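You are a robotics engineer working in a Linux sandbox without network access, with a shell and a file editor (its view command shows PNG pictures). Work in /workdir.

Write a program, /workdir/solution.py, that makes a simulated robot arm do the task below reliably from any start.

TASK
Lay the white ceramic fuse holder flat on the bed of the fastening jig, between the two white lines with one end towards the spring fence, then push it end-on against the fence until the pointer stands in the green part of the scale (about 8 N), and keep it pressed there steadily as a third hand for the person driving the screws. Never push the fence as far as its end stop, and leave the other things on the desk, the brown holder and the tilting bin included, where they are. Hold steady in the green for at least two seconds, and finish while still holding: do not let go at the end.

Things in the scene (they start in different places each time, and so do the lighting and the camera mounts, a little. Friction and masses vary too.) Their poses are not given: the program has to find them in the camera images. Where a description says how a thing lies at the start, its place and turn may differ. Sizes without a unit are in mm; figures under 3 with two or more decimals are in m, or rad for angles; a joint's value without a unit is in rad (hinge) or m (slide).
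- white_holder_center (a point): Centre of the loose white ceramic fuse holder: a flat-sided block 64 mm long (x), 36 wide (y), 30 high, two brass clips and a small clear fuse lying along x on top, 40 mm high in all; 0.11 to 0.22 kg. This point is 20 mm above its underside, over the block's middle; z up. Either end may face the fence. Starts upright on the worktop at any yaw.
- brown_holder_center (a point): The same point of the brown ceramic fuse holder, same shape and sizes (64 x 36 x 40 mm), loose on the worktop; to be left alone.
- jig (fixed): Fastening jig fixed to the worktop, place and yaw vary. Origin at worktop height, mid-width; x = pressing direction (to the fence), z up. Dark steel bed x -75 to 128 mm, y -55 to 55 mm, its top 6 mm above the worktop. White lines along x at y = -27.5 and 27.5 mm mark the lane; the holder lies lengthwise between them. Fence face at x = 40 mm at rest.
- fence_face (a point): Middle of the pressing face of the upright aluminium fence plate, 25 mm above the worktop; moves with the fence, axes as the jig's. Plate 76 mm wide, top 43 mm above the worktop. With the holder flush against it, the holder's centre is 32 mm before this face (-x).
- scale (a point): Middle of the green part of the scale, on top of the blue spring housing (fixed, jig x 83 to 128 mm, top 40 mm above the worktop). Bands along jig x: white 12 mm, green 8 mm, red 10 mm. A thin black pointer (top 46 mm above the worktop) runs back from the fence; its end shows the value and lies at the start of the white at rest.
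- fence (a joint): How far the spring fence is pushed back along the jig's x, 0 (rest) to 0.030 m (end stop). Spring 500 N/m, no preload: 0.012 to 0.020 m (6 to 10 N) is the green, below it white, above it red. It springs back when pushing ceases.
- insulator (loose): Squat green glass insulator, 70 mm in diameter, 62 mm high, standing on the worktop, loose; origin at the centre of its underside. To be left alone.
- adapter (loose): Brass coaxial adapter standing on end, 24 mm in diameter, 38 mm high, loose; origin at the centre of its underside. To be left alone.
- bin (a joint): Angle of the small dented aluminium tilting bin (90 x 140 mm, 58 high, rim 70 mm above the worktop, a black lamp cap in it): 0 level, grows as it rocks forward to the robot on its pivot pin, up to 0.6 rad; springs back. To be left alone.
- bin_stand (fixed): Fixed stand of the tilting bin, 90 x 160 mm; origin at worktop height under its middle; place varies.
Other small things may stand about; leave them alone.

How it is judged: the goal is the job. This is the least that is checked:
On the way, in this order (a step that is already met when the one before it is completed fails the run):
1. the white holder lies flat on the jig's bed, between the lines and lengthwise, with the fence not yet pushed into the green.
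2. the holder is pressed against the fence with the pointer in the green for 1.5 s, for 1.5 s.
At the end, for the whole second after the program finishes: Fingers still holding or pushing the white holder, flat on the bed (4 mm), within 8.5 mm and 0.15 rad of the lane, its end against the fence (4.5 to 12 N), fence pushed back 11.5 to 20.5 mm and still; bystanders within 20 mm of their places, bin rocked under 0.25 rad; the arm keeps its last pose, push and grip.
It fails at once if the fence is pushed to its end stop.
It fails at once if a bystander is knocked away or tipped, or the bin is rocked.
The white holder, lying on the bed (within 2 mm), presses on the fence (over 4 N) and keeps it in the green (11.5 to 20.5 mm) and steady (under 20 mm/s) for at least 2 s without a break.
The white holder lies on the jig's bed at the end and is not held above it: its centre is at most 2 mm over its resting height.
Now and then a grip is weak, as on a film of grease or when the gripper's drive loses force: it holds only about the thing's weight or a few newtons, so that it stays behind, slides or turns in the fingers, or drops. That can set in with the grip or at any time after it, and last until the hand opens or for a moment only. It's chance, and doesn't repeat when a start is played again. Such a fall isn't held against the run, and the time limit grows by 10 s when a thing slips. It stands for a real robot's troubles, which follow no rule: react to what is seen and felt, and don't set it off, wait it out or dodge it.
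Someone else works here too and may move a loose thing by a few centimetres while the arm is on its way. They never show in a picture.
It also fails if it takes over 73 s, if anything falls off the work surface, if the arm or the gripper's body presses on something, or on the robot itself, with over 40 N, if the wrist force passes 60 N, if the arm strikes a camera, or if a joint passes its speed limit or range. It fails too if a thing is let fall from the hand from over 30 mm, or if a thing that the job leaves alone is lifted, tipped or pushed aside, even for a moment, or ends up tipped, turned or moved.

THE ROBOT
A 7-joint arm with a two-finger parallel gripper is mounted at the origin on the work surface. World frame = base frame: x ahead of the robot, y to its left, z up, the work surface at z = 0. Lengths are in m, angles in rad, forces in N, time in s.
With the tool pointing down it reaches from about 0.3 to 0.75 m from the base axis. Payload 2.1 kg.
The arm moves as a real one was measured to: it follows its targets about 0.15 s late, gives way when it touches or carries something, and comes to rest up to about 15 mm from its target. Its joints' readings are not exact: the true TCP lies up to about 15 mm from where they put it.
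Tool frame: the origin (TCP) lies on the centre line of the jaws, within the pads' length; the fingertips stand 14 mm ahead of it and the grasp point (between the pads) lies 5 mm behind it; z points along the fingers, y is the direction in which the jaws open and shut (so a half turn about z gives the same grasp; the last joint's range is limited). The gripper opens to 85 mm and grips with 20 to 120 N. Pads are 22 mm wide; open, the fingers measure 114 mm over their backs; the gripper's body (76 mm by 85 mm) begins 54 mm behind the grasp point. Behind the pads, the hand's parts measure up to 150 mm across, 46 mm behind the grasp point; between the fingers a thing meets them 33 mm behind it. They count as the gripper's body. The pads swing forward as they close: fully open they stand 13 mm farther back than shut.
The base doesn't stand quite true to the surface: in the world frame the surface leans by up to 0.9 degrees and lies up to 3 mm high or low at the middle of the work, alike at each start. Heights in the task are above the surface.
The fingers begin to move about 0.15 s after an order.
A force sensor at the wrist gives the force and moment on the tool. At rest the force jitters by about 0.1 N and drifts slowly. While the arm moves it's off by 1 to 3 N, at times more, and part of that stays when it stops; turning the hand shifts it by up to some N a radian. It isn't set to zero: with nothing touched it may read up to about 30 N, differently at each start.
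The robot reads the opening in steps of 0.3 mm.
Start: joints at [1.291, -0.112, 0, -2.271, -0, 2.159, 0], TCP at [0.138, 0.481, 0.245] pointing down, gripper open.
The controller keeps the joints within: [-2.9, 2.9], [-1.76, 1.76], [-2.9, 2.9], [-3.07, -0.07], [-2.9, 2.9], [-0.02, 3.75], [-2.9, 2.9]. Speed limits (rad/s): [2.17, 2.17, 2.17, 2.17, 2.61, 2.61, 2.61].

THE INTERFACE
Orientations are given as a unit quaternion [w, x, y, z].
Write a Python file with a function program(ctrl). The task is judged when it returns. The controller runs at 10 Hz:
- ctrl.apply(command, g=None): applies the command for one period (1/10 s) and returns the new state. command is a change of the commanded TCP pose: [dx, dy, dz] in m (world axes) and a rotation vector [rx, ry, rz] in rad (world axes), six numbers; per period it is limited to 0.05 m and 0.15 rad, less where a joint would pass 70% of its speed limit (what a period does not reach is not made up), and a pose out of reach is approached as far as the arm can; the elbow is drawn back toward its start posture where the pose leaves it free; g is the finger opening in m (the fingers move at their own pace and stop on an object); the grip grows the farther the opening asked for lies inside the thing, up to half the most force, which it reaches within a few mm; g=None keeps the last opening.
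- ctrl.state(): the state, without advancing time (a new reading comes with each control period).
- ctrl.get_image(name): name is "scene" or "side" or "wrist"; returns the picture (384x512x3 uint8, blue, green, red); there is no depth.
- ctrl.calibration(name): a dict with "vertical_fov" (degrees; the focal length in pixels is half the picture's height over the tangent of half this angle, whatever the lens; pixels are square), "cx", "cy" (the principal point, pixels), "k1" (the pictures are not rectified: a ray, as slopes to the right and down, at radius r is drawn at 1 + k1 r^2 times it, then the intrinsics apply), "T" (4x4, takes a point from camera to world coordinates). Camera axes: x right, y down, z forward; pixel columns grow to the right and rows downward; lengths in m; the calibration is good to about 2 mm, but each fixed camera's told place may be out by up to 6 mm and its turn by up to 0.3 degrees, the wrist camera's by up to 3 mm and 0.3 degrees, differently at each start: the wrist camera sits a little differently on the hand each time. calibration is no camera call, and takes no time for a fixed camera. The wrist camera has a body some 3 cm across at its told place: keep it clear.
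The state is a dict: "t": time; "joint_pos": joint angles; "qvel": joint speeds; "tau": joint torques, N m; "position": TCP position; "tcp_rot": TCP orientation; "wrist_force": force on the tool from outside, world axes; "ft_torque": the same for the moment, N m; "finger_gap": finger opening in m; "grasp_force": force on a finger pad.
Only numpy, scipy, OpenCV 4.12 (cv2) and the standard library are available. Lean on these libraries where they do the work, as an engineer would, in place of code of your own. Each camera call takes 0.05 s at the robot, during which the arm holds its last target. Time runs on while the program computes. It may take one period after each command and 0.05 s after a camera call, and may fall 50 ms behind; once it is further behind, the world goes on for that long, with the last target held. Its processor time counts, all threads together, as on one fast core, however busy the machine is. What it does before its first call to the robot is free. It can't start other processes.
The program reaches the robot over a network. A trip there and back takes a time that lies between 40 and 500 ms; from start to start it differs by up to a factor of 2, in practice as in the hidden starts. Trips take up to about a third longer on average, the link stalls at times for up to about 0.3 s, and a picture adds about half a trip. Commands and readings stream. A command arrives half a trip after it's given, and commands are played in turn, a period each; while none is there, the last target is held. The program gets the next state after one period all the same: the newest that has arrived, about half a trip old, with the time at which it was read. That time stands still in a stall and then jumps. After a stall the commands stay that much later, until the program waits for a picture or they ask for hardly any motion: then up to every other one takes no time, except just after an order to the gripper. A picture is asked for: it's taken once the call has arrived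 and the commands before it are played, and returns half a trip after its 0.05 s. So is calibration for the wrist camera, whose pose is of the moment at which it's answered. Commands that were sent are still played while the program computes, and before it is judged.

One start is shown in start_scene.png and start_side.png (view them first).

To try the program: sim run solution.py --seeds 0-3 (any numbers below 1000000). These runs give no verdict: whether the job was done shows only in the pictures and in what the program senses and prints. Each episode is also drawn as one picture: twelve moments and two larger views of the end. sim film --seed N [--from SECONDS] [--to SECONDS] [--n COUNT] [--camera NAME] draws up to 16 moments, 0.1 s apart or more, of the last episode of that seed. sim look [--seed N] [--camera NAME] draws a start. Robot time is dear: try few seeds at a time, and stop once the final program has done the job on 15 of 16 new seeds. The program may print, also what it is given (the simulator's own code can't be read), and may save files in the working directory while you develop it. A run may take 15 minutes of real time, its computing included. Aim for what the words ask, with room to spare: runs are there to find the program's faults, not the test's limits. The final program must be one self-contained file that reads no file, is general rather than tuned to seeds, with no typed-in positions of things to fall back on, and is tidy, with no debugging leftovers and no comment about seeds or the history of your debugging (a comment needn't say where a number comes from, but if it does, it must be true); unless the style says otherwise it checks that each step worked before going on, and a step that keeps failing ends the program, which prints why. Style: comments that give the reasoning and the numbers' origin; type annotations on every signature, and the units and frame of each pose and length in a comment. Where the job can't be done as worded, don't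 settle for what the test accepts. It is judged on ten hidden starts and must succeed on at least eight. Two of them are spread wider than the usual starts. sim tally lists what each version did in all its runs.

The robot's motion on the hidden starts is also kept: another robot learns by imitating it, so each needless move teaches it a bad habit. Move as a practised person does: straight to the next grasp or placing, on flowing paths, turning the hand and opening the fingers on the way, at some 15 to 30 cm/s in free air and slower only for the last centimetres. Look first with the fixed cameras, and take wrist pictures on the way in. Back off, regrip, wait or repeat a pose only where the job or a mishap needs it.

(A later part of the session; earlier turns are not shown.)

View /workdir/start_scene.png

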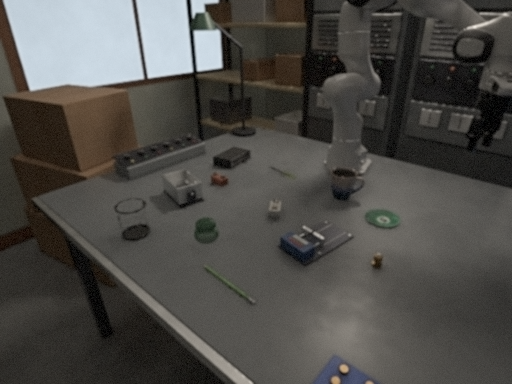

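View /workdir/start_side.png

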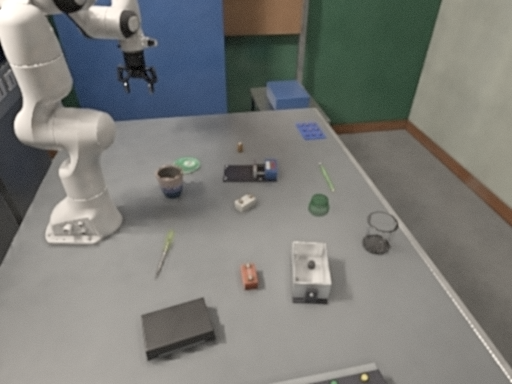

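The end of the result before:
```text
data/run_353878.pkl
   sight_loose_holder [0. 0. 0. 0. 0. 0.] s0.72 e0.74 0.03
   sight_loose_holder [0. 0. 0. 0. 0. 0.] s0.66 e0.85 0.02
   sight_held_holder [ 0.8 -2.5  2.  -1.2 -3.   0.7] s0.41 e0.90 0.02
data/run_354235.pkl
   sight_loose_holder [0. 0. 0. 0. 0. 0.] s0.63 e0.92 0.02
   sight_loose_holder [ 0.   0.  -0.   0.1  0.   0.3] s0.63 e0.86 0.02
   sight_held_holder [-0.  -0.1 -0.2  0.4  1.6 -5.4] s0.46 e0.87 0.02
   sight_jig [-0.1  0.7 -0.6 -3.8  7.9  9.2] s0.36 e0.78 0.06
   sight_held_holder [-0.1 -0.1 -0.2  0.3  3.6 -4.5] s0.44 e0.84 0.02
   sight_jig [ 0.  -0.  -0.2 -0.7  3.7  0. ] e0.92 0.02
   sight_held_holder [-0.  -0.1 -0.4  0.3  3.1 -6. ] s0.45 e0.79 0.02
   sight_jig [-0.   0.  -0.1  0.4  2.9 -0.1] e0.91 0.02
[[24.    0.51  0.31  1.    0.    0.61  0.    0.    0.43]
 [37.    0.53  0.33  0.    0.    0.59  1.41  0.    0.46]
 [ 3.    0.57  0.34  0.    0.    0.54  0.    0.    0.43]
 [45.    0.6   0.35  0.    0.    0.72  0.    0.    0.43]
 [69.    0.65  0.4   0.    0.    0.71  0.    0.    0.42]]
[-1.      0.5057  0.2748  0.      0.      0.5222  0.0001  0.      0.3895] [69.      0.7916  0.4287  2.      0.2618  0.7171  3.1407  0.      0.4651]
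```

```bash
cd /workdir; cat solution.py devtail.py > dev.py; sim run dev.py --seeds 1-4 | cut -c1-200
```

```text
seed 1: ran (32.35 s, 0.85 s of it while the program computed)
  peaks (forces smoothed over 0.04 s; joint_speed as a share of its limit): {'wrist_N': 13.91, 'joint_speed': 0.41}
  printed:
          sight_loose_holder [ 621.  -317.6   -1.2  -21.5   -2.6 1040.6] s0.71 e0.72 0.04s
    4.9 approach: err [ -5.  -1.  -1. -26.  12. -10.] F [ 0.9 -0.9 -0.4] g 54.1 0
          sight_loose_holder [ 615.9 -311.4   -1.4    1.1  -11.8 1054.8] s0.66 e0.82 0.04s
    6.0 descend: err [ -5.   5.  -1.  24. -11.   5.] F [ 0.1  0.1 -1. ] g 54.1 0
    7.4 grip: err [ 0. -0.  1.  0.  1.  7.] F [-0.  -0.5  0.7] g 34.9 56 held [  1.   0. -24.   0.  -1.   0.]
          sight_held_holder [533.1  78.7  58.    3.4   3.7 346.5] s0.46 e0.93 0.02s
          sight_jig [539.   86.4   5.3 -31.4  -4.4 355. ] s0.34 e0.85 0.07s
    10.4 sight_holder_and_jig: err [-1.  1. -1.  4. 17. -1.] F [ 0.  -0.4 -0.8] g 34.9 63 held [  2.  -3. -21.  -1. -14.  -2.] onjig [-8.  -6.9 52.6 34.8  8.4 -8.2] Fx 0.1
    10.4 carry: err [-1.  1. -1.  4. 17. -1.] F [ 0.  -0.4 -0.8] g 34.9 63 onjig [-8.  -6.9 52.6 34.8  8.4 -8.2] Fx 0.1
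    11.9 lay: err [-1. -1. 10.  3. -5. -3.] F [-0.9 -0.1  2.5] g 34.9 63 onjig [-4.8 -0.5  6.6  2.9 -5.1 -3.6] Fx 0.8
    15.7 push: err [-2. -1. 11. -1. 12. -0.] F [-8.6 -2.4  3.1] g 34.9 63 onjig [21.8 -0.4  7.5 -0.8 11.8  0.3] Fx 8.9
          sight_held_holder [558.5  93.9  17.2 -33.4  -4.4 365. ] s0.43 e0.89 0.02s
          sight_jig [538.   87.3   5.  -14.9 -17.9 355.5] e0.88 0.04s
    15.9 sight_holder_and_jig: err [-2. -1. 11. -1. 12. -0.] F [-8.7 -2.5  3.1] g 34.9 63 held [  1.  -2. -16.  -2. -26.   8.] onjig [ 21.7  -1.2  11.8 -18.3  13.4   9.6] Fx 9.0
    17.2 push: err [ -1.  -1.  11. -14.   9.  -0.] F [-9.  -3.3  3.3] g 34.9 63 onjig [ 23.2  -0.8  11.7 -13.5   9.1   0.1] Fx 9.5
          sight_held_holder [559.5  95.   19.  -27.6 -15.3 356.8] s0.42 e0.83 0.03s
          sight_jig [538.   87.4   5.  -17.8 -24.5 355.1] e0.89 0.03s
    17.4 sight_holder_and_jig: err [ -0.  -1.  10. -12.   7.  -4.] F [-9.1 -3.5  3.3] g 34.9 63 held [  1.  -2. -14.  -3. -31.  12.] onjig [23.1 -0.7 13.4 -9.8  9.1  1.9] Fx 9.6
    Attempt 1: the holder slid in the fingers as it was pushed.
    19.7 release: err [  4.   1.   6.  -2. -16.  -0.] F [-1.3 -0.6  0.6] g 53.5 0 onjig [ 17.6  -3.3  18.4  -6.7 -55.4   7.6] Fx 1.4
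          sight_loose_holder [546.2  88.3  10.4  13.8  -1.6 355.9] s0.43 e0.73 0.05s
    19.9 recover: err [  6.   1.  11.  -3. -23.  -1.] F [-0.6 -0.3  0.6] g 54.1 0 onjig [ 20.   -3.8  22.6  -7.8 -62.9   7. ] Fx 0.6
    21.6 grip: err [ -2.   0.   3.  -5. -12.  -1.] F [0.5 0.3 0.3] g 34.6 63 held [  2.   0. -26.   0.  12.   0.]
    24.8 push: err [-2.  0.  3.  3. 12. -0.] F [-7.5 -0.   4.6] g 34.6 64 onjig [21.8  1.3  5.4  2.9 12.4 -0. ] Fx 6.9
          sight_held_holder [558.6  93.   15.3 -16.2 -58.8 356.7] s0.44 e0.86 0.03s
          sight_jig [538.3  86.8   5.3 -22.4 -19.9 355.4] e0.89 0.03s
    25.0 sight_holder_and_jig: err [-1. -0.  3.  2. 10. -1.] F [-7.4 -0.1  4.8] g 34.6 64 held [  1.  -2. -22.  -0. -33.   2.] onjig [ 21.4  -1.5   9.6   6.2 -38.9   0.5] Fx 6.9
    27.7 push: err [ 2. -1.  4. -3. -5. -1.] F [-6.9 -5.   3.4] g 34.6 64 onjig [25.4 -1.5  9.9 -2.9 -4.7 -0.7] Fx 8.2
          sight_held_holder [561.9  94.8  16.5 -26.3 -30.5 362.1] s0.45 e0.93 0.03s
          sight_jig [537.7  87.5   5.1 -20.5 -21.8 356.3] e0.88 0.03s
    27.9 sight_holder_and_jig: err [ 1. -0.  4. -3. -3. -1.] F [-6.8 -5.1  3.5] g 34.6 64 held [  1.  -2. -21.  -1. -41.   9.] onjig [25.4 -1.8 10.8 -5.7 -8.8  5.6] Fx 8.1
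    30.9 hold: err [ 1. -0.  4. -3. -2. -1.] F [-6.6 -5.   3.9] g 34.6 64 onjig [25.4 -1.7 10.8 -5.7 -8.5  5.5] Fx 7.8
    Holding: fence at 17.4 mm, pushing with 7.8 N.
    log 353878
seed 2: ran (20.32 s, 0.74 s of it while the program computed)
  peaks (forces smoothed over 0.04 s; joint_speed as a share of its limit): {'wrist_N': 10.81, 'joint_speed': 0.44}; upsets: ['white_holder was moved 19 mm at 4.1 s']
  printed:
          sight_loose_holder [ 433.8 -203.2   -4.2   -9.7   -5.9  374.5] s0.63 e0.83 0.03s
    4.7 approach: err [-6. -0.  1. -4.  6. -7.] F [-0.  -0.8 -0.3] g 54.1 0
          sight_loose_holder [ 433.3 -198.9   -8.3    2.6   -6.8  394.6] s0.63 e0.83 0.03s
    5.9 descend: err [-3.  1. -1.  2. 13. -6.] F [-0.5 -0.1 -0.1] g 54.1 0
    7.7 grip: err [  2.   1.   2.   4. -12.  -6.] F [0.2 0.5 0.3] g 35.2 62 held [ -2.   0. -25.   0.  12.   0.]
          sight_held_holder [ 500.3  223.7   54.9    3.4  -21.  -345.5] s0.34 e0.89 0.02s
          sight_jig [ 516.5  218.4    5.1    8.6    9.6 -332. ] s0.37 e0.80 0.08s
    10.9 sight_holder_and_jig: err [-1. -1. -4.  4.  7. 19.] F [ 0.5  0.5 -2. ] g 35.2 62 held [ -2.  -0. -16.  -0. -16. -15.] onjig [-17.5   0.2  49.6  -5.  -30.8 -13.2] Fx -0.3
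    10.9 carry: err [-1. -1. -4.  4.  7. 19.] F [ 0.5  0.5 -2. ] g 35.2 62 onjig [-17.5   0.2  49.6  -5.  -30.8 -13.2] Fx -0.3
    12.3 lay: err [ -2.  -3.   8. -23.  -0. -17.] F [-0.9 -0.5  3.8] g 35.2 62 onjig [ -4.9  -3.6   7.  -22.8  -1.  -16.8] Fx 0.7
    15.4 push: err [-0.  2.  8.  1.  6.  2.] F [-8.3  5.2  3.6] g 35.2 62 onjig [23.3  1.6  7.3  0.8  5.9  1.6] Fx 9.6
          sight_held_holder [ 539.3  211.1   12.4    7.7   15.8 -331. ] s0.36 e0.86 0.02s
          sight_jig [ 515.7  215.8    5.4  -11.2  -14.9 -334.7] e0.82 0.04s
    15.7 sight_holder_and_jig: err [ 0.  1.  8. -0.  5.  2.] F [-8.4  5.2  3.6] g 35.2 62 held [ -2.  -0. -16.  -1. -15. -16.] onjig [23.9  3.2  6.7 19.  30.6  4. ] Fx 9.6
    18.8 hold: err [ 0.  1.  8. -1.  5.  1.] F [-9.3  5.1  5.7] g 35.2 62 onjig [24.   3.2  6.6 18.7 30.3  3.8] Fx 10.4
    Holding: fence at 16.0 mm, pushing with 10.4 N.
    log 350266
seed 3: ran (21.45 s, 0.68 s of it while the program computed)
  peaks (forces smoothed over 0.04 s; joint_speed as a share of its limit): {'wrist_N': 9.32, 'joint_speed': 0.35}; upsets: ['white_holder was moved 25 mm at 3.9 s']
  printed:
          sight_loose_holder [ 552.2 -327.8   -2.3    0.6   -3.    45.3] s0.66 e0.85 0.04s
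    4.9 approach: err [ -4.  -2.  -0. -34. -19.  12.] F [ 0.2 -0.5 -0.2] g 54.1 0
          sight_loose_holder [ 549.  -321.    -1.9    1.2    2.    49.5] s0.61 e0.77 0.04s
    6.0 descend: err [  0.   3.  -1.  20.  16. -26.] F [-0.2 -0.4 -0.8] g 54.1 0
    7.7 grip: err [-0. -0.  1. -2. -6. 18.] F [-0.1 -0.8  0.3] g 34.9 62 held [  1.   0. -24.   0.   6.   0.]
          sight_held_holder [394.6 204.2  57.4  -1.3  52.   33.8] s0.41 e0.75 0.02s
          sight_jig [421.8 201.9   7.2  23.6 -15.7  57.6] s0.31 e0.76 0.08s
    11.2 sight_holder_and_jig: err [-3. -2. -1. -1. 15. -3.] F [-0.1 -0.  -1.7] g 34.9 62 held [  1.  -1. -22.  -0.  43. -16.] onjig [-26.2   5.1  50.5 -25.3  67.2 -25.3] Fx 0.1
    11.2 carry: err [-3. -2. -1. -1. 15. -3.] F [-0.1 -0.  -1.7] g 34.9 62 onjig [-26.2   5.1  50.5 -25.3  67.2 -25.3] Fx 0.1
    12.8 lay: err [-2. -0.  9. -3.  1. -1.] F [-0.8 -0.4  4.4] g 34.9 63 onjig [-5.8 -0.2  4.4 -2.7  0.8 -1. ] Fx 0.7
    16.6 push: err [-2. -0.  9. -2.  8.  1.] F [-8.5 -0.   3.3] g 34.9 63 onjig [22.2 -0.   4.  -2.2  8.2  1. ] Fx 8.4
          sight_held_holder [443.8 203.2  13.6  21.3 -70.2  61. ] s0.36 e0.80 0.03s
          sight_jig [420.3 201.6   6.9  24.3 -24.7  60.3] e0.87 0.04s
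    17.0 sight_holder_and_jig: err [-1. -0.  9. -2.  8.  2.] F [-8.5  0.4  3.3] g 34.9 63 held [  1.  -1. -20.  -0. -20. -13.] onjig [ 23.8   0.3   6.   -3.  -45.4   1.8] Fx 8.3
    20.0 hold: err [-1.  0.  9. -2.  8.  2.] F [-8.8  0.3  4. ] g 34.9 63 onjig [ 24.    0.4   6.   -2.8 -45.4   1.9] Fx 8.6
    Holding: fence at 16.0 mm, pushing with 8.6 N.
    log 333786
seed 4: ran (20.05 s, 0.7 s of it while the program computed)
  peaks (forces smoothed over 0.04 s; joint_speed as a share of its limit): {'wrist_N': 9.61, 'joint_speed': 0.44}
  printed:
          sight_loose_holder [ 456.8 -288.3   -8.4  -20.7  -10.1  347.7] s0.68 e0.89 0.04s
    5.1 approach: err [ -4.  -0.  -1. -12.   5.  -6.] F [ 0.6  1.2 -0.5] g 54.1 0
          sight_loose_holder [ 455.4 -285.6   -7.2   -0.8  -18.1  363.9] s0.66 e0.87 0.03s
    6.3 descend: err [-4.  2. -1.  9. 12. -9.] F [ 0.   0.4 -0.2] g 54.1 0
    8.0 grip: err [  3.   0.   2.   5. -14.  -5.] F [ 0.6  0.2 -0.1] g 35.2 62 held [ -2.   0. -25.   0.  14.   0.]
          sight_held_holder [ 560.2   70.3   54.4    4.2   -1.  -333.5] s0.43 e0.84 0.02s
          sight_jig [ 570.6   76.1    3.1   13.1  -14.7 -339.9] s0.37 e0.89 0.08s
    11.0 sight_holder_and_jig: err [-1. -0. -3.  4.  7. 18.] F [ 0.2  0.8 -2.1] g 35.2 62 held [ -4.  -1. -19.  -0.   6.  -3.] onjig [-7.1 -8.3 51.5 -8.8 13.8  6.3] Fx 0.1
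    11.0 carry: err [-1. -0. -3.  4.  7. 18.] F [ 0.2  0.8 -2.1] g 35.2 62 onjig [-7.1 -8.3 51.5 -8.8 13.8  6.3] Fx 0.1
    12.6 lay: err [-0. -1. 10. -3.  2. -0.] F [ 0.  -0.3  2.6] g 35.2 62 onjig [-3.6 -0.7  5.2 -3.   1.8 -0.4] Fx -0.2
    15.2 push: err [ -1.   1.  11. -11.   7.  -2.] F [-7.5  4.4  4. ] g 35.2 62 onjig [ 23.    0.5   5.4 -10.8   6.8  -2.6] Fx 8.5
          sight_held_holder [ 592.6   67.3    8.6    4.9  -11.6 -342. ] s0.41 e0.84 0.02s
          sight_jig [ 569.7   75.2    2.2   21.9  -17.4 -338.5] e0.93 0.03s
    15.5 sight_holder_and_jig: err [-0. -1. 11. -8.  8. -1.] F [-7.5  4.6  3.6] g 35.2 62 held [ -4.  -1. -19.  -0.   1.  -3.] onjig [ 24.4   0.3   6.  -17.1   5.7  -3.6] Fx 8.6
    18.6 hold: err [-0. -1. 11. -6.  9. -2.] F [-7.6  3.9  3.7] g 35.2 62 onjig [ 24.5   0.    6.  -15.2   6.7  -3.8] Fx 8.4
    Holding: fence at 16.5 mm, pushing with 8.4 N.
    log 369587
seed 1 drawn, picture: /workdir/pics/film_11_1.png
seed 2 drawn, picture: /workdir/pics/film_11_2.png
seed 3 drawn, picture: /workdir/pics/film_11_3.png
seed 4 drawn, picture: /workdir/pics/film_11_4.png
4 run
```

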